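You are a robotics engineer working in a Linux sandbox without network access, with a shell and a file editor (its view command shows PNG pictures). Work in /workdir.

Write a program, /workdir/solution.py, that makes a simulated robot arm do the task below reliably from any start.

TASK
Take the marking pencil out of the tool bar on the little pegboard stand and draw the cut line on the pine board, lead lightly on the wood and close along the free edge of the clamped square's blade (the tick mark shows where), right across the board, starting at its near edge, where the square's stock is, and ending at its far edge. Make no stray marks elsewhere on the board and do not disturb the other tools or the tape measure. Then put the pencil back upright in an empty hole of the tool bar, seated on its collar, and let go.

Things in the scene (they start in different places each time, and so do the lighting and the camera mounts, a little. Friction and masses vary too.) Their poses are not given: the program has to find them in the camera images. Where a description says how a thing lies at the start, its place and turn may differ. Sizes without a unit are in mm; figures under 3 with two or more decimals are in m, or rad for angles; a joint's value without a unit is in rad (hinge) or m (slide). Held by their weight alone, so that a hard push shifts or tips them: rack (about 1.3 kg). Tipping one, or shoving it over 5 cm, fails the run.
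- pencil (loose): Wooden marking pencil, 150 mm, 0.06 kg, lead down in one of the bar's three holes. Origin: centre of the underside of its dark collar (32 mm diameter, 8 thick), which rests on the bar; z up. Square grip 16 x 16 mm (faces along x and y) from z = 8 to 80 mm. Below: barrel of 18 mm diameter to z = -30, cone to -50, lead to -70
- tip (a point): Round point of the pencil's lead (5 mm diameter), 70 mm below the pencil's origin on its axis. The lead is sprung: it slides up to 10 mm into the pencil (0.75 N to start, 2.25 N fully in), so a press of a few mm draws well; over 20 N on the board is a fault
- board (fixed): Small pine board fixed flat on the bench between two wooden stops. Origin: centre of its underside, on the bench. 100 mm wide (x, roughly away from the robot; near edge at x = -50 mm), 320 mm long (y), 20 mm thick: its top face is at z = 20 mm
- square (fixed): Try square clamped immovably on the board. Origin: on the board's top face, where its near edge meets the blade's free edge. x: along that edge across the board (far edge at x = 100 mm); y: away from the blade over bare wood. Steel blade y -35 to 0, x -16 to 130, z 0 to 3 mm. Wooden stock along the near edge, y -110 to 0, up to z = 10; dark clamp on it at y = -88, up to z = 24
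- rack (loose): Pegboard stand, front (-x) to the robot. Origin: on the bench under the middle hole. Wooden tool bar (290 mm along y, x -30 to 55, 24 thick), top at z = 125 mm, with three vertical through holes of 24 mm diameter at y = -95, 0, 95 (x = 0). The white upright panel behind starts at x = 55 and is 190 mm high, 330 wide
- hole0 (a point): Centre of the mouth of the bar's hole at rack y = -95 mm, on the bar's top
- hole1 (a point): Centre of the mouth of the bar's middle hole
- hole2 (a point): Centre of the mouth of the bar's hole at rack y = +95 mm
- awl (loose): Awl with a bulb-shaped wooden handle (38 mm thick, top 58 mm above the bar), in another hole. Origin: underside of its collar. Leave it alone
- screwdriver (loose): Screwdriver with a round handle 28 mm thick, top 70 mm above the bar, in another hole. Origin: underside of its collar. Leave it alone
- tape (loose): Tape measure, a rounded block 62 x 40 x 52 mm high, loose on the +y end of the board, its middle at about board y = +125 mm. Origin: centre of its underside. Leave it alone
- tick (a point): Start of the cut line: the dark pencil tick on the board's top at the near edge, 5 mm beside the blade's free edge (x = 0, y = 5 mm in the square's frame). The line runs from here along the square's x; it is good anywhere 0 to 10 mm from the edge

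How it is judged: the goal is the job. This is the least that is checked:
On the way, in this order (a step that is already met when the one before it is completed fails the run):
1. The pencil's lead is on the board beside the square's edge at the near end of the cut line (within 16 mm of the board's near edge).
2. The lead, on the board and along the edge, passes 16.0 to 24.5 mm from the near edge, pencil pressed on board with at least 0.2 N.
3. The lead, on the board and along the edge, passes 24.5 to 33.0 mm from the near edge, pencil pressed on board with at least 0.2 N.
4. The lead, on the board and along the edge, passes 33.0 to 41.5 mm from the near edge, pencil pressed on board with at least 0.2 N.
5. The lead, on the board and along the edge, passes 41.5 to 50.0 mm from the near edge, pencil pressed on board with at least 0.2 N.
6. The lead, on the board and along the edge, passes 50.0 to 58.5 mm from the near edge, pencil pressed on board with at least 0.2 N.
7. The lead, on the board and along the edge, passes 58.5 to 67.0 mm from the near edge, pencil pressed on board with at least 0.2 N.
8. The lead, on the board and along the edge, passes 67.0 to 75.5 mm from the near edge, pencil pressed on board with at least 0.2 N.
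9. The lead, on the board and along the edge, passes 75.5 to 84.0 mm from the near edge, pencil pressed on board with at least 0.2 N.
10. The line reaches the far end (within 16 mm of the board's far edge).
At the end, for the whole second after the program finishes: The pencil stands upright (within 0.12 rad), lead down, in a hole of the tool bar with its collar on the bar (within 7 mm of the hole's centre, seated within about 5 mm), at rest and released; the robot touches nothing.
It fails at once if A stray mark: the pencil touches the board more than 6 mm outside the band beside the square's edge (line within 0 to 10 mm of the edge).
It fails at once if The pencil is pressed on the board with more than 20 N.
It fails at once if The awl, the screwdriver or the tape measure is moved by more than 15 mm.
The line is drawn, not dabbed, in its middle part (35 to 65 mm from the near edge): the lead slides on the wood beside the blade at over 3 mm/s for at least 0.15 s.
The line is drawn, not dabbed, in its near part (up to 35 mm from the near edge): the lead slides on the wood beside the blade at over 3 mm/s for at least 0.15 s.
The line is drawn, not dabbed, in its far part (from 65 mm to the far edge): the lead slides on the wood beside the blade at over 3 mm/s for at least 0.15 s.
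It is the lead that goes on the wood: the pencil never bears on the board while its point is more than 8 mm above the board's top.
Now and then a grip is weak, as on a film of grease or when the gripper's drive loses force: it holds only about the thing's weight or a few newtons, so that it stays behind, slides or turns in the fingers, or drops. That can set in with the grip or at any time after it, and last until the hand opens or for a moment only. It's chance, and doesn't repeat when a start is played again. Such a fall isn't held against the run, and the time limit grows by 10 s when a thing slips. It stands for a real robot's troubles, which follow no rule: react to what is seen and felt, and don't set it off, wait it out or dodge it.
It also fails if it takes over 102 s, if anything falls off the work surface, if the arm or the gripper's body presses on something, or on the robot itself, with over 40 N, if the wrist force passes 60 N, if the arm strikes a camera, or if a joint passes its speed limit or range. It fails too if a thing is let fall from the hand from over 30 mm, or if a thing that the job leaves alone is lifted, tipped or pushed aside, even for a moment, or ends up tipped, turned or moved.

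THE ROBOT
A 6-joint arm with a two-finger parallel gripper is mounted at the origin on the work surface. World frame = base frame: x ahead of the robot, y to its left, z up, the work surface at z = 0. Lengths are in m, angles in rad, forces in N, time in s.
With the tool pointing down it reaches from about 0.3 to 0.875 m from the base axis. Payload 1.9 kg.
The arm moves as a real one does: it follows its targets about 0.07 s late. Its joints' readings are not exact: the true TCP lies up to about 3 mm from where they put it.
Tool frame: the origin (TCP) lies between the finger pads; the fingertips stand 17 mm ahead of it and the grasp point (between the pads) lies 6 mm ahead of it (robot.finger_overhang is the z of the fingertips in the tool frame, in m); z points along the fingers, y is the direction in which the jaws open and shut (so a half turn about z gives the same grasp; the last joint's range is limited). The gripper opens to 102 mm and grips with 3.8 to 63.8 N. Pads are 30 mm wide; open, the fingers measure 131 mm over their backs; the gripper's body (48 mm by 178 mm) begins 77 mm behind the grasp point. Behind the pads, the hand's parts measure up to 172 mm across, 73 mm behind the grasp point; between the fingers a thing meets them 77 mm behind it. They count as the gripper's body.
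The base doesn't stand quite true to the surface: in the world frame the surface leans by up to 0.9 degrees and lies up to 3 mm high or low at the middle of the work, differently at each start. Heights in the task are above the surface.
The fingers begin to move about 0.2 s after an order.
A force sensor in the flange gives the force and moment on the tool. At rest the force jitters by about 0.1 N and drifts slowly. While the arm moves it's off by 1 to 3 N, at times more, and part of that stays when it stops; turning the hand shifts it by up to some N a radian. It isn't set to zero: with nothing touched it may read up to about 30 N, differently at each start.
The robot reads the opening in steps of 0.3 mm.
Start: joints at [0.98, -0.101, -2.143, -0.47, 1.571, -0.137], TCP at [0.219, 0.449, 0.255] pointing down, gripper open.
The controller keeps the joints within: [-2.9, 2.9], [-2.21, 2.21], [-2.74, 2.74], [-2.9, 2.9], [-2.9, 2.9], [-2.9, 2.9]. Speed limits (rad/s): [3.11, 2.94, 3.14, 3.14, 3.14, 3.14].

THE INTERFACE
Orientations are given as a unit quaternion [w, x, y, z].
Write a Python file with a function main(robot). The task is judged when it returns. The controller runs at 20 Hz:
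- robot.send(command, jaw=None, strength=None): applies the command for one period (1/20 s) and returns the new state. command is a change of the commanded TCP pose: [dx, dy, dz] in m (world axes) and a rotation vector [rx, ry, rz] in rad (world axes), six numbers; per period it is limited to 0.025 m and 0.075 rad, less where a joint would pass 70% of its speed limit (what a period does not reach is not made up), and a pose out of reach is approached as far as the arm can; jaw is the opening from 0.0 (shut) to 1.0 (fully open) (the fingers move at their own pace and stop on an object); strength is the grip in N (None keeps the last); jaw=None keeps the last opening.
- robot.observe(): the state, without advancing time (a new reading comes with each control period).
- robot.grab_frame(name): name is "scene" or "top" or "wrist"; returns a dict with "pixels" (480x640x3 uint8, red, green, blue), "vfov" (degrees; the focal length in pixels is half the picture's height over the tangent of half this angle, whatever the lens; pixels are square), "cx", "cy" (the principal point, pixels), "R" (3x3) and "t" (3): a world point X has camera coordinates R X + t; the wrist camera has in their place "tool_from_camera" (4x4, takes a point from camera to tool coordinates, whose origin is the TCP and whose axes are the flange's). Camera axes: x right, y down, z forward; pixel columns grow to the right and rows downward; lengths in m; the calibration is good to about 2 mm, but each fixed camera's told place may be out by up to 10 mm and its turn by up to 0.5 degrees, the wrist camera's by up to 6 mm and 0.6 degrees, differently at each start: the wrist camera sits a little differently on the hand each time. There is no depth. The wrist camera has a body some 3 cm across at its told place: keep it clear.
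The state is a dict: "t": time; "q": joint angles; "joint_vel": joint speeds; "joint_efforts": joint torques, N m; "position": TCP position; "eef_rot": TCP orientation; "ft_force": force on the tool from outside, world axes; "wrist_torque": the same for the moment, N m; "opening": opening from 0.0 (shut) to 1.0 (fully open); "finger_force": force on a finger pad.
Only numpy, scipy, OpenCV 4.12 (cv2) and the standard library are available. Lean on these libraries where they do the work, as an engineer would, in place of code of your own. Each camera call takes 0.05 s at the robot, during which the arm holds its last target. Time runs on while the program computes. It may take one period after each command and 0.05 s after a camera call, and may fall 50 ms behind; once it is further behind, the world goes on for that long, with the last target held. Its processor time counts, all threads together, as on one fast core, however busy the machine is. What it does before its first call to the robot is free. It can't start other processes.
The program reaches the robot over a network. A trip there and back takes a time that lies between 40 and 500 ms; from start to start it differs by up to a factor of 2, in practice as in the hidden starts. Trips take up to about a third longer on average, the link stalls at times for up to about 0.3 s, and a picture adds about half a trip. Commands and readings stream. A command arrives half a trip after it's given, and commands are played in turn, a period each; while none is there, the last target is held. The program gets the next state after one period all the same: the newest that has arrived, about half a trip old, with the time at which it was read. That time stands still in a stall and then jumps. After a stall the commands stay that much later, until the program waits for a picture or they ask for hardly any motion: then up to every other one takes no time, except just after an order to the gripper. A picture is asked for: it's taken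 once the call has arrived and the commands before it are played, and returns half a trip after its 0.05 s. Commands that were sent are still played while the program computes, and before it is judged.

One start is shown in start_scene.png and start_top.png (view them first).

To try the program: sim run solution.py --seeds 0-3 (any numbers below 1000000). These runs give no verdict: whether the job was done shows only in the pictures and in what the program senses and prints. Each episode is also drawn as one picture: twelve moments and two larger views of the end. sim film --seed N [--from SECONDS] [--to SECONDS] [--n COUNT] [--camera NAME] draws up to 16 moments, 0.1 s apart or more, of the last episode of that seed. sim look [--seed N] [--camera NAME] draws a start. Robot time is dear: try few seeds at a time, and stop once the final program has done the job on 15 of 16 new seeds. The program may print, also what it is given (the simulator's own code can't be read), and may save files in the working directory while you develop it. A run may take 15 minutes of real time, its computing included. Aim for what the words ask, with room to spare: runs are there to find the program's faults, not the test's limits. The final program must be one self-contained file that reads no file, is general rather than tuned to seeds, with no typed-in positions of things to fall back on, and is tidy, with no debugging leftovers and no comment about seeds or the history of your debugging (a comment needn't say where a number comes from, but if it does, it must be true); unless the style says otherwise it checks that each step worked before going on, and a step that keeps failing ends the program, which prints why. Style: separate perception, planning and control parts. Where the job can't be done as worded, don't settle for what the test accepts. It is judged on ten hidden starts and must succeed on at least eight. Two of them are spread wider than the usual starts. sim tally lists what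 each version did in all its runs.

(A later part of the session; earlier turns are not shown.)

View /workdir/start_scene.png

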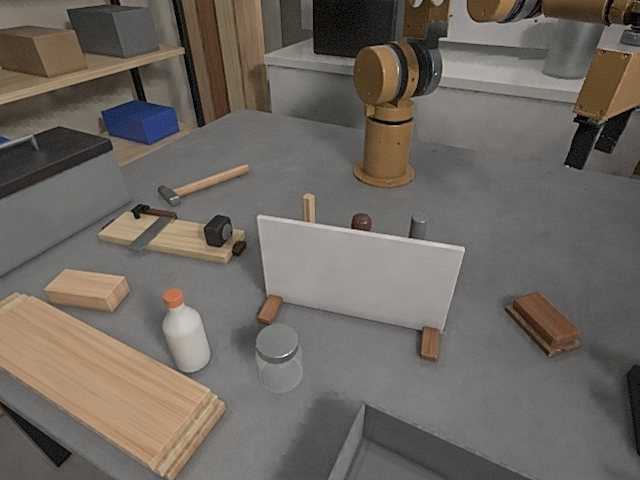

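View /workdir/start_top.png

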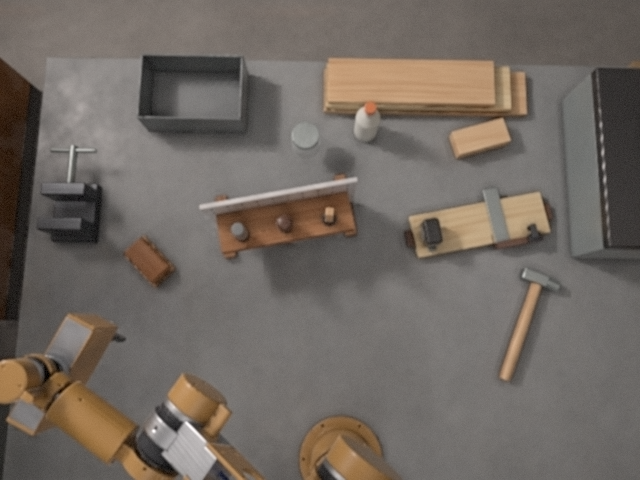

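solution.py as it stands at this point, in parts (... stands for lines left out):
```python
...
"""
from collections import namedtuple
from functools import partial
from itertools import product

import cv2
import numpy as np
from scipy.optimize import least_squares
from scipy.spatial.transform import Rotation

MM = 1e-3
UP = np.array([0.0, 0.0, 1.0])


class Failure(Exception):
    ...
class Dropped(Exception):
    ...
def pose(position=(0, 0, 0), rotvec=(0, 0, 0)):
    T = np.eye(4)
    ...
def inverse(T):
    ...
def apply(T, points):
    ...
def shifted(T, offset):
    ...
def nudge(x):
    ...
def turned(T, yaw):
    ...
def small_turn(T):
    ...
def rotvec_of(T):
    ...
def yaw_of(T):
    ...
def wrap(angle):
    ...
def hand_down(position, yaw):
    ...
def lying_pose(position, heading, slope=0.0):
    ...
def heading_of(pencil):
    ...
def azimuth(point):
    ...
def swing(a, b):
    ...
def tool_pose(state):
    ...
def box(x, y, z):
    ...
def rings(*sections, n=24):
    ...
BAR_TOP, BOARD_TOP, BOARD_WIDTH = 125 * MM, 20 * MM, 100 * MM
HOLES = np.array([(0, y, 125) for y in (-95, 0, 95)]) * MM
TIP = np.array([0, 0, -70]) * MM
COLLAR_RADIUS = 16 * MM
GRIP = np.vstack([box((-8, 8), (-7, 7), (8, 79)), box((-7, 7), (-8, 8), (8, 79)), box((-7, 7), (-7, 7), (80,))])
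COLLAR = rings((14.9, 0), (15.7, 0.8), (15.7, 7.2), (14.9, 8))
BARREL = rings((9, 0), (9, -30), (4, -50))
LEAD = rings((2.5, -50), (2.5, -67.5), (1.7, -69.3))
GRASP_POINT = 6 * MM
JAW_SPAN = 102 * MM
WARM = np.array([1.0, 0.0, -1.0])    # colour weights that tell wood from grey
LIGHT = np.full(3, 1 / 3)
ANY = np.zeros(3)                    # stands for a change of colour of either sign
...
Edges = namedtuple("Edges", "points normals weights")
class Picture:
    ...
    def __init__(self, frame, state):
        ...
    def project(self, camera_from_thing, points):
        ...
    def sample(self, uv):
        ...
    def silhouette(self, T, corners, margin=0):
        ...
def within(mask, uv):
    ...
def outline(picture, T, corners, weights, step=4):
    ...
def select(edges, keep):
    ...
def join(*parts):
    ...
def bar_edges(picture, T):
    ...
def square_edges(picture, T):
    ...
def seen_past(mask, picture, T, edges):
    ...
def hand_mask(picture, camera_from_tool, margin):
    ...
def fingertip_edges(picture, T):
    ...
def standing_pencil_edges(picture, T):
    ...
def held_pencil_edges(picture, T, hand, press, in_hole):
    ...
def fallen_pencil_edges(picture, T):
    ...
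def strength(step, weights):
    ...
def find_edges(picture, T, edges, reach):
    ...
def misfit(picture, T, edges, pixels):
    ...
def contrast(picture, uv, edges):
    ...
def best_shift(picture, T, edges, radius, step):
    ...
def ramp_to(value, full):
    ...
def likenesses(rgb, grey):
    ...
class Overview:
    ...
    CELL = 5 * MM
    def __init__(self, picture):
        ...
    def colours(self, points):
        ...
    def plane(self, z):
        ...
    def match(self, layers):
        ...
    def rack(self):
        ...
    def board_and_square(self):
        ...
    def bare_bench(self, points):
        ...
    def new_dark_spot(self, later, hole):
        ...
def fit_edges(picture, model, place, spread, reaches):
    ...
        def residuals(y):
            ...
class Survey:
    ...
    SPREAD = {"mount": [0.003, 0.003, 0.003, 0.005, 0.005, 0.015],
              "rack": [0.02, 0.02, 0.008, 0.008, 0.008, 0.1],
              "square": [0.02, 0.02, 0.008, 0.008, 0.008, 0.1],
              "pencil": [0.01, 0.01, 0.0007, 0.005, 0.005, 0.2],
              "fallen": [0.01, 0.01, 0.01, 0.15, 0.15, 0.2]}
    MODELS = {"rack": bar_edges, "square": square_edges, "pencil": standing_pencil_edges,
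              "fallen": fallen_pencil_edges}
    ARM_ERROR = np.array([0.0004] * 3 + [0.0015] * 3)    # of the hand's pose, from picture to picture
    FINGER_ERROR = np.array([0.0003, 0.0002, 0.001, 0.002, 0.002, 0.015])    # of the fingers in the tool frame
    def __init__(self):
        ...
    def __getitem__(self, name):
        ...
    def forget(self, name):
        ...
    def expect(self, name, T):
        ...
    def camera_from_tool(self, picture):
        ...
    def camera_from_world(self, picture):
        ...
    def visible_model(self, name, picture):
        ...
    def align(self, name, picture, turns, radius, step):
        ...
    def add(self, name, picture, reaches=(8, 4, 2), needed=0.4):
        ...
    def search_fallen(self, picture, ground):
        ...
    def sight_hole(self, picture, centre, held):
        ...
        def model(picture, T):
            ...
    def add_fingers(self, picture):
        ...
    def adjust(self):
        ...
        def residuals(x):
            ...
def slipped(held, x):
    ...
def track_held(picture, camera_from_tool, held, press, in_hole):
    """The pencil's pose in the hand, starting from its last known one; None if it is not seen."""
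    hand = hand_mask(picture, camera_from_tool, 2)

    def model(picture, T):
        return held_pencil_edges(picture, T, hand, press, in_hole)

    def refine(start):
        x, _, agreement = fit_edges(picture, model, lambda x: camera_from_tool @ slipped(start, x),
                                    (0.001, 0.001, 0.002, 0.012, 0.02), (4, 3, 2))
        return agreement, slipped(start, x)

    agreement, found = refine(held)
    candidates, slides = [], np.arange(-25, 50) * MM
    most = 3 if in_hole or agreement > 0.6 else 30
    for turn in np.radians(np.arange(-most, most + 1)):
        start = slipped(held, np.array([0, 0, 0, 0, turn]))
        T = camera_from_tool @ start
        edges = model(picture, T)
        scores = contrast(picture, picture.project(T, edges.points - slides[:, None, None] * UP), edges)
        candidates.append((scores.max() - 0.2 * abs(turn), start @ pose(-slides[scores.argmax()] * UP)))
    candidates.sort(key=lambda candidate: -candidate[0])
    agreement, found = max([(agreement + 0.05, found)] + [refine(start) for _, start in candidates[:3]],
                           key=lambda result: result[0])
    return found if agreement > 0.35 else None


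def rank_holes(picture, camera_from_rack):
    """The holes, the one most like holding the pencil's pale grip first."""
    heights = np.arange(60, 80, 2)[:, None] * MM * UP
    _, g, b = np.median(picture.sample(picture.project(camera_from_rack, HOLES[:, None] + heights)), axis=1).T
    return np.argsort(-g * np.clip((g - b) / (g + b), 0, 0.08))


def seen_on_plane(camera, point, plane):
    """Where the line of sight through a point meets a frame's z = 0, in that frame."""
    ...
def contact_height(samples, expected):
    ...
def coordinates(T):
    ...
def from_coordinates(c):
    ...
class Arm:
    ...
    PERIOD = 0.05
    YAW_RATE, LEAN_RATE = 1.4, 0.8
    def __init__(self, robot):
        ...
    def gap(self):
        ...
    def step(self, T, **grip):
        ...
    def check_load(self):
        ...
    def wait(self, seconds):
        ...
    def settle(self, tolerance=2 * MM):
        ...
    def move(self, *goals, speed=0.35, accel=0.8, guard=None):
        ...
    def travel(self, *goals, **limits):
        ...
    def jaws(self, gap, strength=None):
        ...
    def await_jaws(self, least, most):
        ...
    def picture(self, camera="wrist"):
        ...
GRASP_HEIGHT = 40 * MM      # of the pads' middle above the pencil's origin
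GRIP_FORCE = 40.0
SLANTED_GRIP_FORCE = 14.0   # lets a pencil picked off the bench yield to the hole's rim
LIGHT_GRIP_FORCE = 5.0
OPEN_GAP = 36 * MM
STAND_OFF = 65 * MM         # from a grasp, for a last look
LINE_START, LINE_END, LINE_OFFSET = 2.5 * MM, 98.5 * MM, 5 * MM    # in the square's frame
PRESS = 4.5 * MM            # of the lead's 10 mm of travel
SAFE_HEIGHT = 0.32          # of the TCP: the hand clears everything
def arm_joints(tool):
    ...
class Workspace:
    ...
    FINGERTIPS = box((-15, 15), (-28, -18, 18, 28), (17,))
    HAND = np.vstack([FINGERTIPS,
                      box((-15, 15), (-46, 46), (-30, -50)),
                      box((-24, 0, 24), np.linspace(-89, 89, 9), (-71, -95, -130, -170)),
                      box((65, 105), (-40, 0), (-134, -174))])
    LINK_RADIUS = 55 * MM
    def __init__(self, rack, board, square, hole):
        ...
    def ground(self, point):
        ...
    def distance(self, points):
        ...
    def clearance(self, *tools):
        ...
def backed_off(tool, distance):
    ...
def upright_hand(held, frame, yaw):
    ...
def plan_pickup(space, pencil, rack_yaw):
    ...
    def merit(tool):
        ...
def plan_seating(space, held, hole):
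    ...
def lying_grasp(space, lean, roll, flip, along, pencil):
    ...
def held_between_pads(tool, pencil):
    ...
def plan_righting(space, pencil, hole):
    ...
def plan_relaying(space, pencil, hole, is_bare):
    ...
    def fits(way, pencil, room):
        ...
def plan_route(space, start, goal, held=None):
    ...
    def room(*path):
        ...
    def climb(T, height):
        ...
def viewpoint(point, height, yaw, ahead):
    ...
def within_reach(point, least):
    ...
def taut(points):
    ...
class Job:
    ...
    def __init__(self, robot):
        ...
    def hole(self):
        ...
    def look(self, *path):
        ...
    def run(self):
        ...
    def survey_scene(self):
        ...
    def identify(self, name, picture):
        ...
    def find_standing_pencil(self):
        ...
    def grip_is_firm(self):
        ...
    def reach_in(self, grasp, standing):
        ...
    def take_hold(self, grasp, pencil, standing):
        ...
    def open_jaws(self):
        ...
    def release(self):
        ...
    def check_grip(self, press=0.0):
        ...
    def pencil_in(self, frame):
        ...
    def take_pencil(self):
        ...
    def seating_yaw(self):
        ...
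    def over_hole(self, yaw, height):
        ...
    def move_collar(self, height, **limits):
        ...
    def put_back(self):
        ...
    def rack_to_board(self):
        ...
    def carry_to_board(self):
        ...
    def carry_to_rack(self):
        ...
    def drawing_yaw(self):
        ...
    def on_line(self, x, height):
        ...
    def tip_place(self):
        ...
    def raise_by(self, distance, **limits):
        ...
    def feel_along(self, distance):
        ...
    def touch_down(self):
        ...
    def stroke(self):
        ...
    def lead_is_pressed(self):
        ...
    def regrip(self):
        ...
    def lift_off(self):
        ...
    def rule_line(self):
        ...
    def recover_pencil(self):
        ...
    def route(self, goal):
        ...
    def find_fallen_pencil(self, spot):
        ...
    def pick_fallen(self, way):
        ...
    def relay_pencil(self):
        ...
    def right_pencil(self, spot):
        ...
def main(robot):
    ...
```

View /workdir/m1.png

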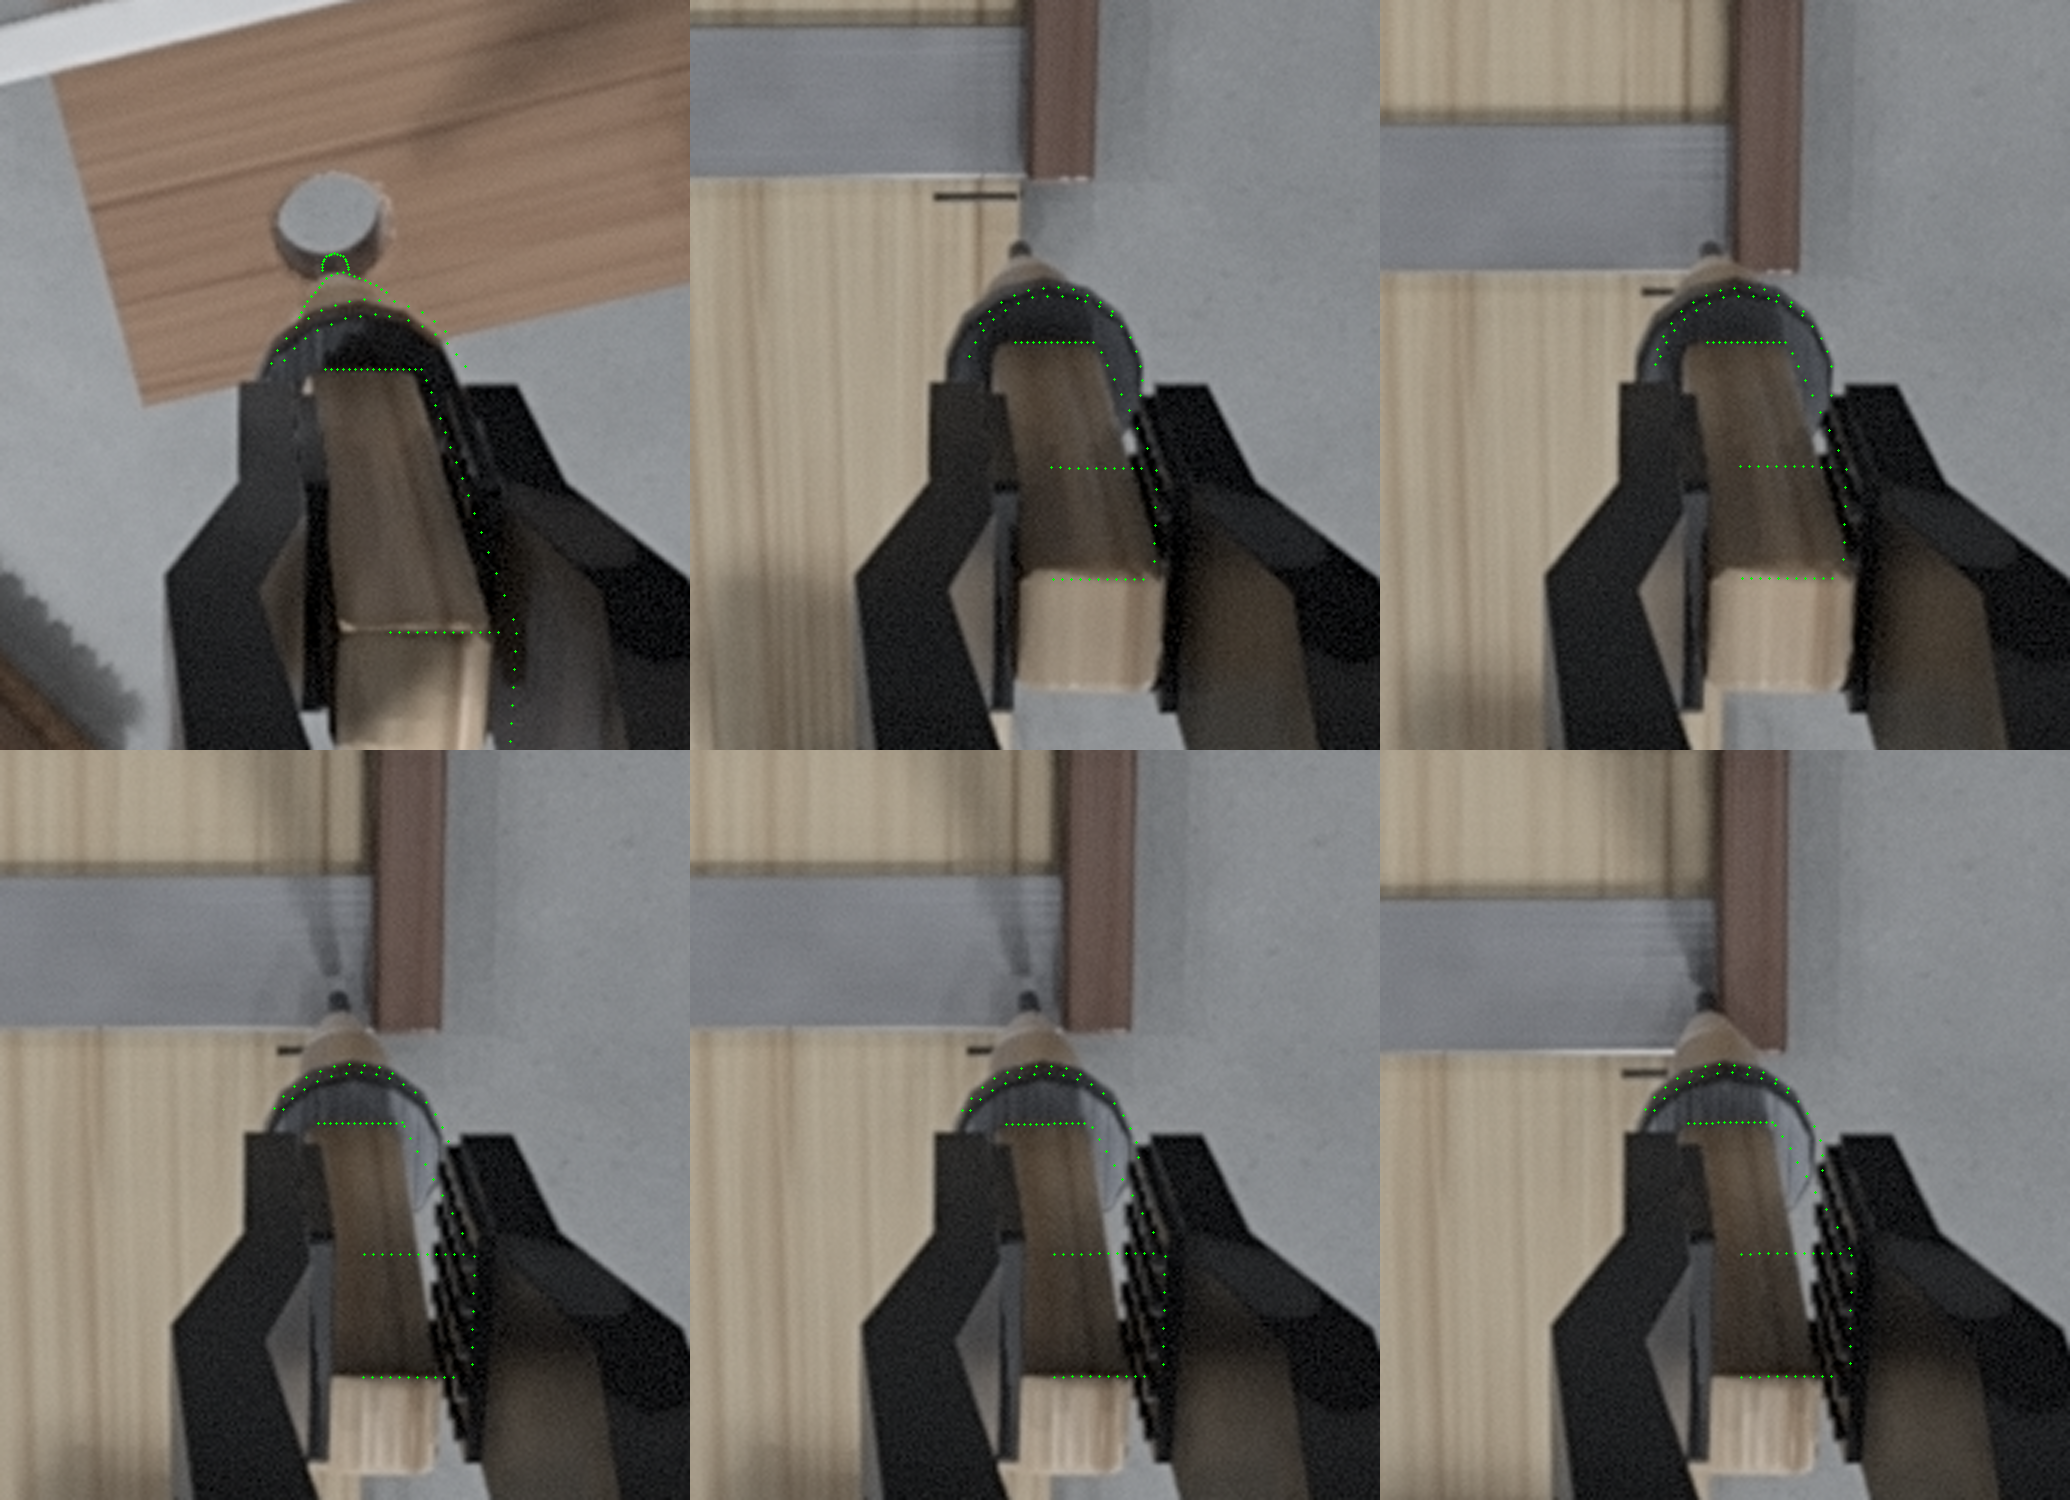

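```bash
cd /workdir && cat replay.py; ls -la data | awk '{print $5,$8,$9}'; grep -l track_held t*.py
```

```text
# offline: rebuild the survey from a recording
import sys,pickle,time
exec(open('solution.py').read())
np.set_printoptions(suppress=True,linewidth=190,precision=1)
def load(fn,sq=(3,4)):
    fr,log=pickle.load(open(fn,'rb')); P=[Picture(f[1],f[2]) for f in fr]
    o=Overview(P[0]); S=Survey(); S.expect('rack',o.rack()); S.expect('square',o.board_and_square()[1])
    S.add_fingers(P[1]); S.align('rack',P[1],(-2,0,2),30,2); S.add('rack',P[1]); h=rank_holes(P[1],S.camera_from_world(P[1])@S['rack'])[0]
    S.align('square',P[sq[0]],(-2,0,2),30,2); [S.add('square',P[i]) for i in sq]; S.add('rack',P[5],(4,2))
    S.expect('pencil',S['rack']@pose(HOLES[h])); S.align('pencil',P[5],np.arange(-45,45,5),9,1); S.add('pencil',P[5],(3,2)); S.add('pencil',P[6],(4,2))
    st=next(s for c,k,s in log if s['opening']<0.17)
    return fr,log,P,S,held_between_pads(tool_pose(st),S['pencil'])
  
4096 06:18 .
4096 06:19 ..
1281 05:30 S_13400416883.pkl
9382395 05:25 g_1799213114828095384.pkl
9390870 05:25 g_1799213115212797949.pkl
2766365 05:22 probe_1799212954686238072.pkl
2766365 05:22 probe_1799212954847105477.pkl
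22674950 05:30 r_13400418148.pkl
18026535 05:42 r_14160532130.pkl
20867034 05:42 r_14175409403.pkl
33106829 05:43 r_14195488328.pkl
17029347 05:46 r_14381351009.pkl
16083195 05:50 r_14635883301.pkl
19023702 05:50 r_14659309283.pkl
23231755 05:55 r_14924765033.pkl
34411856 05:55 r_14944766911.pkl
27558375 05:59 r_15196652774.pkl
22608937 06:00 r_15251982056.pkl
4633385 06:02 r_15329507452.pkl
25666302 06:03 r_15399828508.pkl
33206748 06:04 r_15489335370.pkl
24638657 06:07 r_15652108372.pkl
29447371 06:07 r_15666660670.pkl
17178848 06:08 r_15721399051.pkl
18889189 06:11 r_15917809756.pkl
18927022 06:11 r_15919439469.pkl
19832297 06:12 r_15927653442.pkl
28397942 06:12 r_15944699814.pkl
18883279 06:12 r_15956467101.pkl
20787112 06:12 r_15957893237.pkl
29479996 06:17 r_16267058847.pkl
21705375 06:18 r_16336813601.pkl
t12.py
t14.py
t2.py
t4.py
t5.py
t7.py
th.py
```

```bash
cd /workdir && cp solution.py v17.py && cat > cases.py <<'E'
import pickle,glob,numpy as np,io,contextlib
import v17 as S
class End(Exception):pass
class Fake:
    def __init__(s,fr,log): s.fr=fr;s.log=log;s.i=0;s.k=0;s.st=fr[0][2]
    def observe(s): return s.st
    def send(s,c,**k):
        if s.i>=len(s.log): raise End
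        s.st=s.log[s.i][2]; s.i+=1; return s.st
    def grab_frame(s,n):
        if s.k>=len(s.fr) or s.fr[s.k][0]!=n: raise End
        f=s.fr[s.k]; s.k+=1; s.st=f[2]
        j=next((j for j,l in enumerate(s.log) if l[2]['t']>f[2]['t']+1e-6),len(s.log))
        if abs(j-s.i)>25: raise End
        s.i=j
        return f[1]
out=[];th=S.track_held
for fn in sorted(glob.glob('data/r_*.pkl')):
    fr,log=pickle.load(open(fn,'rb')); r=Fake(fr,log); n=len(out)
    def w(p,*a):
        res=th(p,*a); out.append((fn,r.k-1,a,res)); return res
    S.track_held=w
    try:
        with contextlib.redirect_stdout(io.StringIO()): S.main(r)
    except End: pass
    print(fn,len(fr),r.k,len(out)-n)
pickle.dump(out,open('data/cases.pkl','wb'))
E
python3 cases.py
```

```text
data/r_13400418148.pkl 24 2 0
data/r_14160532130.pkl 19 2 0
data/r_14175409403.pkl 22 2 0
data/r_14195488328.pkl 35 2 0
data/r_14381351009.pkl 18 2 0
data/r_14635883301.pkl 17 2 0
data/r_14659309283.pkl 20 2 0
data/r_14924765033.pkl 24 10 2
data/r_14944766911.pkl 36 8 1
data/r_15196652774.pkl 29 11 2
data/r_15251982056.pkl 24 12 4
data/r_15329507452.pkl 5 3 0
data/r_15399828508.pkl 27 20 10
data/r_15489335370.pkl 35 6 0
data/r_15652108372.pkl 26 22 11
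data/r_15666660670.pkl 31 25 13
data/r_15721399051.pkl 18 11 2
data/r_15917809756.pkl 20 20 12
data/r_15919439469.pkl 20 20 12
data/r_15927653442.pkl 21 21 13
data/r_15944699814.pkl 30 9 2
data/r_15956467101.pkl 20 20 12
data/r_15957893237.pkl 22 12 4
data/r_16267058847.pkl 31 31 18
data/r_16336813601.pkl 23 23 16
```

```bash
cd /workdir && python3 - <<'E'
s=open('solution.py').read()
a=s.index('    agreement, found = refine(held)\n'); b=s.index('    return found if agreement > 0.35 else None')
s=s[:a]+'''    agreement, found = refine(held)
    wide = not in_hole and agreement < 0.6
    turns = np.radians(np.arange(-30, 31, 1.5) if wide else np.arange(-3, 4))
    shifts, slides = (np.arange(-4, 5) if wide else np.zeros(1)) * MM, np.arange(-25, 50) * MM
    offsets = np.array([(shift, 0, -slide) for shift, slide in product(shifts, slides)])
    sideways = np.sign(held[1, 1])
    scores = []
    for turn in turns:
        T = camera_from_tool @ slipped(held, (0, 0, 0, 0, turn))
        edges = model(picture, T)
        scores.append(contrast(picture, picture.project(T, edges.points + offsets[:, None]), edges) - 0.2 * abs(turn))
    scores = np.reshape(scores, (len(turns), len(shifts), len(slides)))
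    peaks = np.flatnonzero(scores == maximum_filter(scores, size=(3, 3, 5)))
    results = [(agreement + 0.05, found)]
    for peak in peaks[np.argsort(-scores.flat[peaks])][:10 if wide else 3]:
        turn, offset = divmod(peak, len(offsets))
        results.append(refine(slipped(held, (0, 0, 0, 0, turns[turn])) @ pose(offsets[offset])))
    agreement, found = max(results, key=lambda result: result[0])
'''+s[b:]
s=s.replace("    sideways = np.sign(held[1, 1])\n","")
s=s.replace("from scipy.optimize","from scipy.ndimage import maximum_filter\nfrom scipy.optimize")
open('solution.py','w').write(s)
E
cat > tc.py <<'E'
import pickle,time,numpy as np,cv2
cv2.setNumThreads(1)
import solution as S
np.set_printoptions(suppress=True,precision=1,linewidth=170)
cs=pickle.load(open('data/cases.pkl','rb'));cache={}
AG=[];fe=S.fit_edges
def f(*a):
    r=fe(*a);AG.append(round(r[2]*100));return r
S.fit_edges=f
for fn,k,a,res in cs:
    if fn not in cache: cache={fn:pickle.load(open(fn,'rb'))[0]}
    fr=cache[fn]; p=S.Picture(fr[k][1],fr[k][2]); AG.clear(); t=time.process_time()
    r=S.track_held(p,*a); t=time.process_time()-t
    tp=lambda h:None if h is None else S.apply(h,S.TIP)*1e3
    print(fn[9:16],k,int(a[3]),tp(a[1]),tp(res),tp(r),AG,'%.2f'%t)
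E
OMP_NUM_THREADS=1 OPENBLAS_NUM_THREADS=1 python3 tc.py
```

```text
9247650 7 1 [ -0.3   0.  116.3] [ -0.    1.  117.5] [ -0.    1.  117.5] [79, 79, 52, 52] 0.06
9247650 8 0 [ -0.3   0.  116.3] [ -0.    0.7 117.7] [ -0.    0.7 117.7] [71, 69, 36, 44] 0.06
9447669 7 1 [ -0.4   0.  116.8] [  0.1  -0.4 117.4] [  0.1  -0.4 117.4] [69, 66, 42, 47] 0.05
1966527 7 1 [ -0.4   0.  116.3] [ -0.1   1.1 117.5] [ -0.1   1.1 117.5] [79, 80, 54, 51] 0.06
1966527 8 0 [ -0.4   0.  116.3] [ -0.2   0.7 117.5] [ -0.2   0.7 117.5] [68, 68, 35, 44] 0.06
2519820 7 1 [ -1.6   0.  116.7] [ -1.9   0.  117.2] [ -1.9   0.  117.2] [76, 77, 35, 39] 0.05
2519820 8 0 [ -1.6   0.  116.7] [ -2.1   0.7 116.8] [ -2.1   0.7 116.8] [65, 65, 55, 42] 0.06
2519820 9 0 [ -1.6   0.  116.7] [ -1.6   0.6 133.3] [ -1.4   0.5 132.3] [17, 74, 48, 46, 43, 41, 55, 55, 44, 35, 57] 0.49
2519820 10 0 [ -1.6   0.6 133.3] [ -1.8   0.6 133.1] [ -1.8   0.6 133.1] [74, 74, 36, 28] 0.06
3998285 7 1 [ -1.6   0.  116.7] [ -1.8  -0.  117.1] [ -1.8  -0.  117.1] [69, 71, 33, 40] 0.06
3998285 8 0 [ -1.6   0.  116.7] [ -2.1   0.6 116.8] [ -2.1   0.6 116.8] [64, 64, 36, 35] 0.06
3998285 9 0 [ -1.6   0.  116.7] [ -1.6   0.4 115.8] [ -1.6   0.4 115.8] [79, 78, 41, 45] 0.07
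3998285 10 0 [ -1.6   0.  116.7] [ -1.6   0.4 115.9] [ -1.6   0.4 115.9] [78, 76, 39, 44] 0.07
3998285 11 0 [ -1.6   0.  116.7] [ -1.4   0.2 116.6] [ -1.4   0.2 116.6] [74, 74, 49, 43] 0.07
3998285 12 0 [ -1.6   0.  116.7] [ -1.4   0.3 116.9] [ -1.4   0.3 116.9] [70, 71, 50, 52] 0.07
3998285 13 0 [ -1.6   0.  116.7] [ -1.4   0.2 117. ] [ -1.4   0.2 117. ] [73, 72, 52, 36] 0.07
3998285 14 0 [ -1.6   0.  116.7] [ -1.5   0.3 117.2] [ -1.5   0.3 117.2] [74, 72, 53, 36] 0.07
3998285 15 0 [ -1.6   0.  116.7] [ -1.5   0.2 117.1] [ -1.5   0.2 117.1] [75, 76, 53, 43] 0.07
3998285 16 0 [ -1.6   0.  116.7] [ -1.7   0.2 116. ] [ -1.7   0.2 116. ] [74, 76, 48, 43] 0.07
6521083 7 1 [ -1.6   0.  116.7] [ -1.9  -0.1 116.9] [ -1.9  -0.1 116.9] [69, 70, 69, 32] 0.05
6521083 8 0 [ -1.6   0.  116.7] [ -2.1   0.6 116.8] [ -2.1   0.6 116.8] [63, 63, 35, 30] 0.07
6521083 9 0 [ -1.6   0.  116.7] [ -1.6   0.5 115.8] [ -1.6   0.5 115.8] [79, 78, 41, 46] 0.07
6521083 10 0 [ -1.6   0.  116.7] [ -1.6   0.5 116.2] [ -1.6   0.5 116.2] [78, 78, 37, 44] 0.07
6521083 11 0 [ -1.6   0.  116.7] [ -1.4   0.3 116.6] [ -1.4   0.3 116.6] [72, 72, 50, 43] 0.07
6521083 12 0 [ -1.6   0.  116.7] [ -1.4   0.2 116.8] [ -1.4   0.2 116.8] [69, 69, 49, 51] 0.07
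6521083 13 0 [ -1.6   0.  116.7] [ -1.5   0.3 117.1] [ -1.5   0.3 117.1] [72, 73, 51, 41] 0.07
6521083 14 0 [ -1.6   0.  116.7] [ -1.5   0.2 117.1] [ -1.5   0.2 117.1] [72, 73, 51, 34] 0.07
6521083 15 0 [ -1.6   0.  116.7] [ -1.5   0.2 117.2] [ -1.5   0.2 117.2] [78, 78, 44, 53] 0.07
6521083 16 0 [ -1.6   0.  116.7] [ -1.7   0.2 116.2] [ -1.7   0.2 116.2] [74, 76, 47, 44] 0.07
6521083 21 0 [80.   0.  95.3] [82.   0.  91.2] [82.   0.  91.2] [87, 87, 52, 60] 0.09
6666606 7 1 [ -0.3   0.  116.5] [ -0.3   0.8 117.4] [ -0.3   0.8 117.4] [76, 76, 76, 43] 0.06
6666606 8 0 [ -0.3   0.  116.5] [ -0.5   0.7 117.2] [ -0.5   0.7 117.2] [65, 65, 42, 30] 0.07
6666606 9 0 [ -0.3   0.  116.5] [ -0.1   0.3 115.6] [ -0.1   0.3 115.6] [72, 72, 44, 34] 0.07
6666606 10 0 [ -0.3   0.  116.5] [ -0.1   0.5 115.6] [ -0.1   0.5 115.6] [72, 72, 41, 35] 0.07
6666606 11 0 [ -0.3   0.  116.5] [ -0.2   0.3 116.5] [ -0.2   0.3 116.5] [69, 69, 48, 33] 0.06
6666606 12 0 [ -0.3   0.  116.5] [ -0.4   0.4 117.2] [ -0.4   0.4 117.2] [69, 69, 52, 36] 0.06
6666606 13 0 [ -0.3   0.  116.5] [ -0.1   0.4 116.7] [ -0.1   0.4 116.7] [68, 66, 62, 69] 0.08
6666606 14 0 [ -0.3   0.  116.5] [ -0.1   0.3 116.6] [ -0.1   0.3 116.6] [70, 70, 53, 68] 0.07
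6666606 15 0 [ -0.3   0.  116.5] [ -0.    0.4 116.6] [ -0.    0.4 116.6] [66, 66, 44, 34] 0.07
6666606 16 0 [ -0.3   0.  116.5] [ -0.2   0.5 116.5] [ -0.2   0.5 116.5] [69, 69, 45, 38] 0.06
6666606 21 0 [50.1  0.   1.7] [48.6  1.   3.6] [48.6  1.   3.6] [63, 63, 64, 22] 0.07
6666606 23 0 [ 72.5   0.  100.6] [74.1 -0.2 94.4] [74.1 -0.2 94.4] [76, 75, 59, 39] 0.09
6666606 24 0 [ 72.5   0.  100.6] [74.1 -0.3 94.9] [74.1 -0.3 94.9] [46, 43, 45, 41, 41, 39, 38, 27, 16, 22, 15] 0.74
7213990 7 1 [ -1.6   0.  116.4] [ -1.3   0.5 116.6] [ -1.3   0.5 116.6] [68, 68, 37, 38] 0.06
7213990 8 0 [ -1.6   0.  116.4] [ -1.7   1.  116.2] [ -1.7   1.  116.2] [67, 66, 44, 34] 0.07
9178097 7 1 [ -0.7   0.  116.4] [ -0.3   1.  117.1] [ -0.3   1.  117.1] [80, 79, 37, 34] 0.06
9178097 8 0 [ -0.7   0.  116.4] [ -0.4   1.  117. ] [ -0.4   1.  117. ] [62, 64, 42, 32] 0.07
9178097 9 0 [ -0.7   0.  116.4] [ -0.4   0.7 116.4] [ -0.4   0.7 116.4] [77, 78, 35, 37] 0.07
9178097 10 0 [ -0.7   0.  116.4] [ -0.8   0.8 117.4] [ -0.8   0.8 117.4] [77, 77, 65, 41] 0.07
9178097 11 0 [ -0.7   0.  116.4] [ -0.6   0.5 117.7] [ -0.6   0.5 117.7] [74, 74, 39, 35] 0.07
9178097 12 0 [ -0.7   0.  116.4] [ -0.1   0.6 116. ] [ -0.1   0.6 116. ] [70, 71, 35, 29] 0.07
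9178097 13 0 [ -0.7   0.  116.4] [ -0.3   0.5 116.1] [ -0.3   0.5 116.1] [72, 73, 34, 34] 0.06
9178097 14 0 [ -0.7   0.  116.4] [ -0.2   0.5 116.1] [ -0.2   0.5 116.1] [72, 73, 36, 65] 0.07
9178097 15 0 [ -0.7   0.  116.4] [ -0.2   0.3 117. ] [ -0.2   0.3 117. ] [72, 69, 65, 37] 0.09
9178097 16 0 [ -0.7   0.  116.4] [ -0.3   0.3 116.8] [ -0.3   0.3 116.8] [71, 69, 26, 42] 0.08
9178097 17 0 [ -0.7   0.  116.4] [ -0.7   1.  116.7] [ -0.7   1.  116.7] [72, 72, 37, 52] 0.07
9178097 18 0 [ -0.7   0.  116.4] [ -0.3   1.3 117.1] [ -0.3   1.3 117.1] [67, 68, 64, 32] 0.07
9194394 7 1 [ -0.3   0.  116.3] [  0.9   0.8 116.6] [  0.9   0.8 116.6] [82, 81, 39, 42] 0.06
9194394 8 0 [ -0.3   0.  116.3] [  0.9   0.4 116.3] [  0.9   0.4 116.3] [70, 70, 35, 33] 0.07
9194394 9 0 [ -0.3   0.  116.3] [  0.9   0.4 116.2] [  0.9   0.4 116.2] [74, 76, 41, 35] 0.06
9194394 10 0 [ -0.3   0.  116.3] [  0.9   0.3 115.9] [  0.9   0.3 115.9] [77, 76, 38, 42] 0.07
9194394 11 0 [ -0.3   0.  116.3] [  0.9   0.4 116.2] [  0.9   0.4 116.2] [69, 73, 40, 38] 0.06
9194394 12 0 [ -0.3   0.  116.3] [  0.9   0.4 116.2] [  0.9   0.4 116.2] [68, 69, 39, 34] 0.06
9194394 13 0 [ -0.3   0.  116.3] [  0.9   0.4 116. ] [  0.9   0.4 116. ] [70, 69, 39, 68] 0.07
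9194394 14 0 [ -0.3   0.  116.3] [  0.9   0.4 116.1] [  0.9   0.4 116.1] [70, 72, 39, 72] 0.06
9194394 15 0 [ -0.3   0.  116.3] [  0.9   0.3 116. ] [  0.9   0.3 116. ] [71, 71, 37, 70] 0.07
9194394 16 0 [ -0.3   0.  116.3] [  0.9   0.4 116.1] [  0.9   0.4 116.1] [71, 73, 67, 21] 0.08
9194394 17 0 [ -0.3   0.  116.3] [  0.7   0.9 116.4] [  0.7   0.9 116.4] [71, 69, 40, 45] 0.07
9194394 18 0 [ -0.3   0.  116.3] [  0.8   0.5 116.6] [  0.8   0.5 116.6] [75, 75, 41, 38] 0.06
9276534 7 1 [ -1.    0.  116.4] [ -1.3   0.5 116.2] [ -1.3   0.5 116.2] [82, 82, 40, 44] 0.06
9276534 8 1 [ -1.1   0.  116.5] [ -1.5   0.6 116.3] [ -1.5   0.6 116.3] [82, 81, 38, 50] 0.06
9276534 9 0 [ -1.1   0.  116.5] [ -1.7   0.5 116. ] [ -1.7   0.5 116. ] [66, 66, 32, 44] 0.07
9276534 10 0 [ -1.1   0.  116.5] [ -1.6  -0.1 116. ] [ -1.6  -0.1 116. ] [77, 77, 43, 74] 0.07
9276534 11 0 [ -1.1   0.  116.5] [ -1.6  -0.  115.9] [ -1.6  -0.  115.9] [78, 78, 46, 38] 0.07
9276534 12 0 [ -1.1   0.  116.5] [ -1.5  -0.3 115.9] [ -1.5  -0.3 115.9] [74, 73, 41, 50] 0.07
9276534 13 0 [ -1.1   0.  116.5] [ -1.9  -0.2 116.8] [ -1.9  -0.2 116.8] [69, 69, 50, 47] 0.07
9276534 14 0 [ -1.1   0.  116.5] [ -1.6  -0.3 115.9] [ -1.6  -0.3 115.9] [73, 72, 54, 41] 0.07
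9276534 15 0 [ -1.1   0.  116.5] [ -1.6  -0.2 116. ] [ -1.6  -0.2 116. ] [70, 72, 51, 39] 0.07
9276534 16 0 [ -1.1   0.  116.5] [ -1.5  -0.3 115.8] [ -1.5  -0.3 115.8] [68, 68, 53, 39] 0.07
9276534 17 0 [ -1.1   0.  116.5] [ -1.7  -0.4 115.6] [ -1.7  -0.4 115.6] [68, 68, 42, 48] 0.08
9276534 18 0 [ -1.1   0.  116.5] [ -1.8  -0.  115.8] [ -1.8  -0.  115.8] [67, 68, 40, 36] 0.08
9276534 19 0 [ -1.1   0.  116.5] [ -1.6   0.2 116.2] [ -1.6   0.2 116.2] [64, 64, 39, 47] 0.08
9446998 7 1 [ -1.6   0.  116.8] [ -1.1   1.1 118.2] [ -1.1   1.1 118.2] [72, 71, 38, 36] 0.07
9446998 8 0 [ -1.6   0.  116.8] [ -1.4   0.8 120.6] [ -1.4   0.8 120.6] [66, 67, 55, 66] 0.08
9564671 7 1 [ -1.7   0.  116.3] [ -2.2  -1.4 116.4] [ -2.2  -1.4 116.4] [70, 69, 42, 51] 0.08
9564671 8 0 [ -1.7   0.  116.3] [ -2.7   0.4 116.3] [ -2.7   0.4 116.3] [61, 61, 55, 37] 0.08
9564671 9 0 [ -1.7   0.  116.3] [ -1.9   0.2 115.3] [ -1.9   0.2 115.3] [80, 80, 80, 40] 0.07
9564671 10 0 [ -1.7   0.  116.3] [ -1.8   0.2 115.3] [ -1.8   0.2 115.3] [81, 81, 47, 41] 0.08
9564671 11 0 [ -1.7   0.  116.3] [ -1.8   0.3 115.1] [ -1.8   0.3 115.1] [77, 77, 55, 36] 0.07
9564671 12 0 [ -1.7   0.  116.3] [ -1.9   0.2 115.2] [ -1.9   0.2 115.2] [74, 74, 51, 36] 0.07
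9564671 13 0 [ -1.7   0.  116.3] [ -1.8   0.1 115.2] [ -1.8   0.1 115.2] [77, 77, 52, 39] 0.07
9564671 14 0 [ -1.7   0.  116.3] [ -1.8   0.1 115.5] [ -1.8   0.1 115.5] [76, 76, 45, 55] 0.08
9564671 15 0 [ -1.7   0.  116.3] [ -1.8   0.1 115.4] [ -1.8   0.1 115.4] [80, 80, 52, 40] 0.07
9564671 16 0 [ -1.7   0.  116.3] [ -2.1   0.1 115.1] [ -2.1   0.1 115.1] [80, 80, 80, 45] 0.07
9564671 17 0 [ -1.7   0.  116.3] [ -2.8   0.2 116.6] [ -2.8   0.2 116.6] [68, 68, 44, 36] 0.08
9564671 18 0 [ -1.7   0.  116.3] [ -2.7   0.3 116.6] [ -2.7   0.3 116.6] [71, 71, 69, 37] 0.07
9578932 7 1 [ -0.1   0.  116.5] [  0.4  -0.6 118.1] [  0.4  -0.6 118.1] [71, 72, 45, 57] 0.06
9578932 8 0 [ -0.1   0.  116.5] [  0.4   0.4 118.5] [  0.4   0.4 118.5] [65, 67, 39, 64] 0.08
9578932 9 0 [ -0.1   0.  116.5] [  0.1  -0.7 116.9] [  0.1  -0.7 116.9] [78, 78, 42, 52] 0.07
9578932 10 0 [ -0.1   0.  116.5] [  0.1  -0.7 116.7] [  0.1  -0.7 116.7] [76, 78, 46, 40] 0.07
2670588 7 1 [ -1.5   0.  116.4] [ -1.3   0.4 116.6] [ -1.3   0.4 116.6] [74, 74, 75, 39] 0.07
2670588 8 1 [ -1.6   0.  116.5] [ -1.7   0.5 116.7] [ -1.7   0.5 116.7] [76, 76, 56, 40] 0.08
2670588 9 0 [ -1.6   0.  116.5] [ -2.2   0.6 116.5] [ -2.2   0.6 116.5] [66, 66, 33, 28] 0.06
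2670588 13 0 [ 66.7   0.  104.5] [ 65.6   0.7 105.6] [ 65.6   0.7 105.6] [77, 77, 17, 12] 0.08
2670588 14 0 [ 66.7   0.  104.5] [ 65.7   0.4 103.5] [ 65.7   0.4 103.5] [48, 53, 50, 46, 48, 29, 34, 27, 30, 27, 30] 0.77
2670588 15 0 [ 66.7   0.  104.5] [ 65.7   0.4 103.6] [ 65.7   0.4 103.6] [50, 53, 49, 49, 48, 32, 29, 25, 31, 21, 25] 0.73
2670588 18 1 [ -1.7   0.  116.4] [ -1.3   0.6 116.9] [ -1.3   0.6 116.9] [67, 65, 36, 22] 0.06
2670588 19 0 [ -1.7   0.  116.4] [ -1.6   0.7 116.4] [ -1.6   0.7 116.4] [62, 62, 42, 32] 0.07
2670588 20 0 [ -1.7   0.  116.4] [ -1.4   0.9 117.6] [ -1.4   0.9 117.6] [79, 79, 43, 40] 0.07
2670588 21 0 [ -1.7   0.  116.4] [ -1.5   1.  117.6] [ -1.5   1.  117.6] [77, 77, 42, 29] 0.07
2670588 22 0 [ -1.7   0.  116.4] [ -1.6   0.7 117.8] [ -1.6   0.7 117.8] [78, 78, 55, 43] 0.07
2670588 23 0 [ -1.7   0.  116.4] [ -1.2   0.9 115.9] [ -1.2   0.9 115.9] [74, 74, 43, 44] 0.06
2670588 24 0 [ -1.7   0.  116.4] [ -1.2   0.7 115.8] [ -1.2   0.7 115.8] [77, 77, 53, 44] 0.06
2670588 25 0 [ -1.7   0.  116.4] [ -1.2   0.7 115.8] [ -1.2   0.7 115.8] [74, 74, 44, 31] 0.07
2670588 26 0 [ -1.7   0.  116.4] [ -1.6   0.7 117.8] [ -1.6   0.7 117.8] [81, 81, 49, 33] 0.08
2670588 27 0 [ -1.7   0.  116.4] [ -1.5   0.6 116.5] [ -1.5   0.6 116.5] [81, 81, 43, 31] 0.07
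2670588 28 0 [ -1.7   0.  116.4] [ -1.8   0.8 116. ] [ -1.8   0.8 116. ] [66, 66, 40, 39] 0.06
2670588 29 0 [ -1.7   0.  116.4] [ -1.6   0.7 116.4] [ -1.6   0.7 116.4] [63, 63, 34, 36] 0.06
3368136 7 1 [ -0.3   0.  116.2] [  0.2  -3.6 115.9] [  0.2  -3.6 115.9] [56, 39, 32, 24] 0.06
3368136 8 0 [ -0.3   0.  116.2] [  0.4  -1.7 116.1] [ -1.3  -1.4 124.7] [44, 43, 47, 48, 48, 45, 41, 28, 60, 25, 23] 0.50
3368136 9 0 [ -0.3   0.  116.2] [-19.6   2.1 153.2] [ -0.4  -2.  133.7] [14, 48, 45, 42, 45, 48, 60, 40, 45, 30, 42] 0.52
3368136 10 0 [-19.6   2.1 153.2] [-19.7   3.2 153.5] [-18.9   1.6 144. ] [41, 45, 44, 46, 42, 28, 25, 37, 27, 27, 26] 0.45
3368136 11 0 [-19.6   2.1 153.2] [-21.7  -1.6 138. ] [-23.3   0.8 147.7] [30, 53, 27, 28, 29, 28, 30, 30, 33, 34, 29] 0.45
3368136 12 0 [-21.7  -1.6 138. ] [-22.2  -2.5 137.5] [-22.2  -2.5 137.5] [51, 51, 47, 55, 34, 35, 40, 38, 31, 34, 31] 0.44
3368136 13 0 [-21.7  -1.6 138. ] [-21.5  -4.  137.5] [-21.5  -4.  137.5] [54, 54, 51, 55, 27, 35, 38, 33, 26, 54, 33] 0.42
3368136 14 0 [-21.7  -1.6 138. ] [-21.8  -1.4 137.8] [-21.8  -1.4 137.8] [42, 31, 26, 25, 28, 29, 33, 30, 28, 32, 39] 0.40
3368136 15 0 [-21.7  -1.6 138. ] [-21.2  -3.5 137.7] [-22.7  -2.4 145.5] [51, 49, 51, 56, 56, 29, 51, 32, 36, 53, 36] 0.40
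3368136 16 0 [-21.7  -1.6 138. ] [-19.7  -4.8 137.6] [-20.6  -4.1 141.8] [40, 43, 48, 31, 30, 35, 32, 34, 25, 28, 32] 0.39
3368136 17 0 [-21.7  -1.6 138. ] [-21.5  -2.5 137.9] [-20.5  -4.9 141.6] [43, 28, 24, 34, 26, 40, 49, 35, 30, 28, 33] 0.43
3368136 18 0 [-21.7  -1.6 138. ] [-21.1  -4.  137.7] [-22.   -2.8 143.9] [50, 54, 52, 61, 55, 26, 33, 35, 30, 43, 23] 0.44
3368136 19 0 [-21.7  -1.6 138. ] [-21.   -5.3 137.8] [-22.4  -4.4 143.8] [41, 27, 55, 46, 29, 27, 57, 32, 31, 51, 36] 0.44
3368136 20 0 [-21.7  -1.6 138. ] [-21.7  -5.8 137.5] [-21.7  -5.8 137.5] [50, 26, 30, 34, 48, 48, 54, 31, 36, 35, 40] 0.47
3368136 21 0 [-21.7  -1.6 138. ] [-21.4  -3.2 137.7] [-22.2  -5.4 146.1] [37, 30, 31, 27, 37, 47, 32, 31, 40, 37, 24] 0.44
3368136 22 0 [-21.7  -1.6 138. ] [-20.6  -4.9 137.8] [-20.6  -4.9 137.8] [50, 46, 48, 29, 33, 26, 31, 29, 31, 32, 33] 0.45
```

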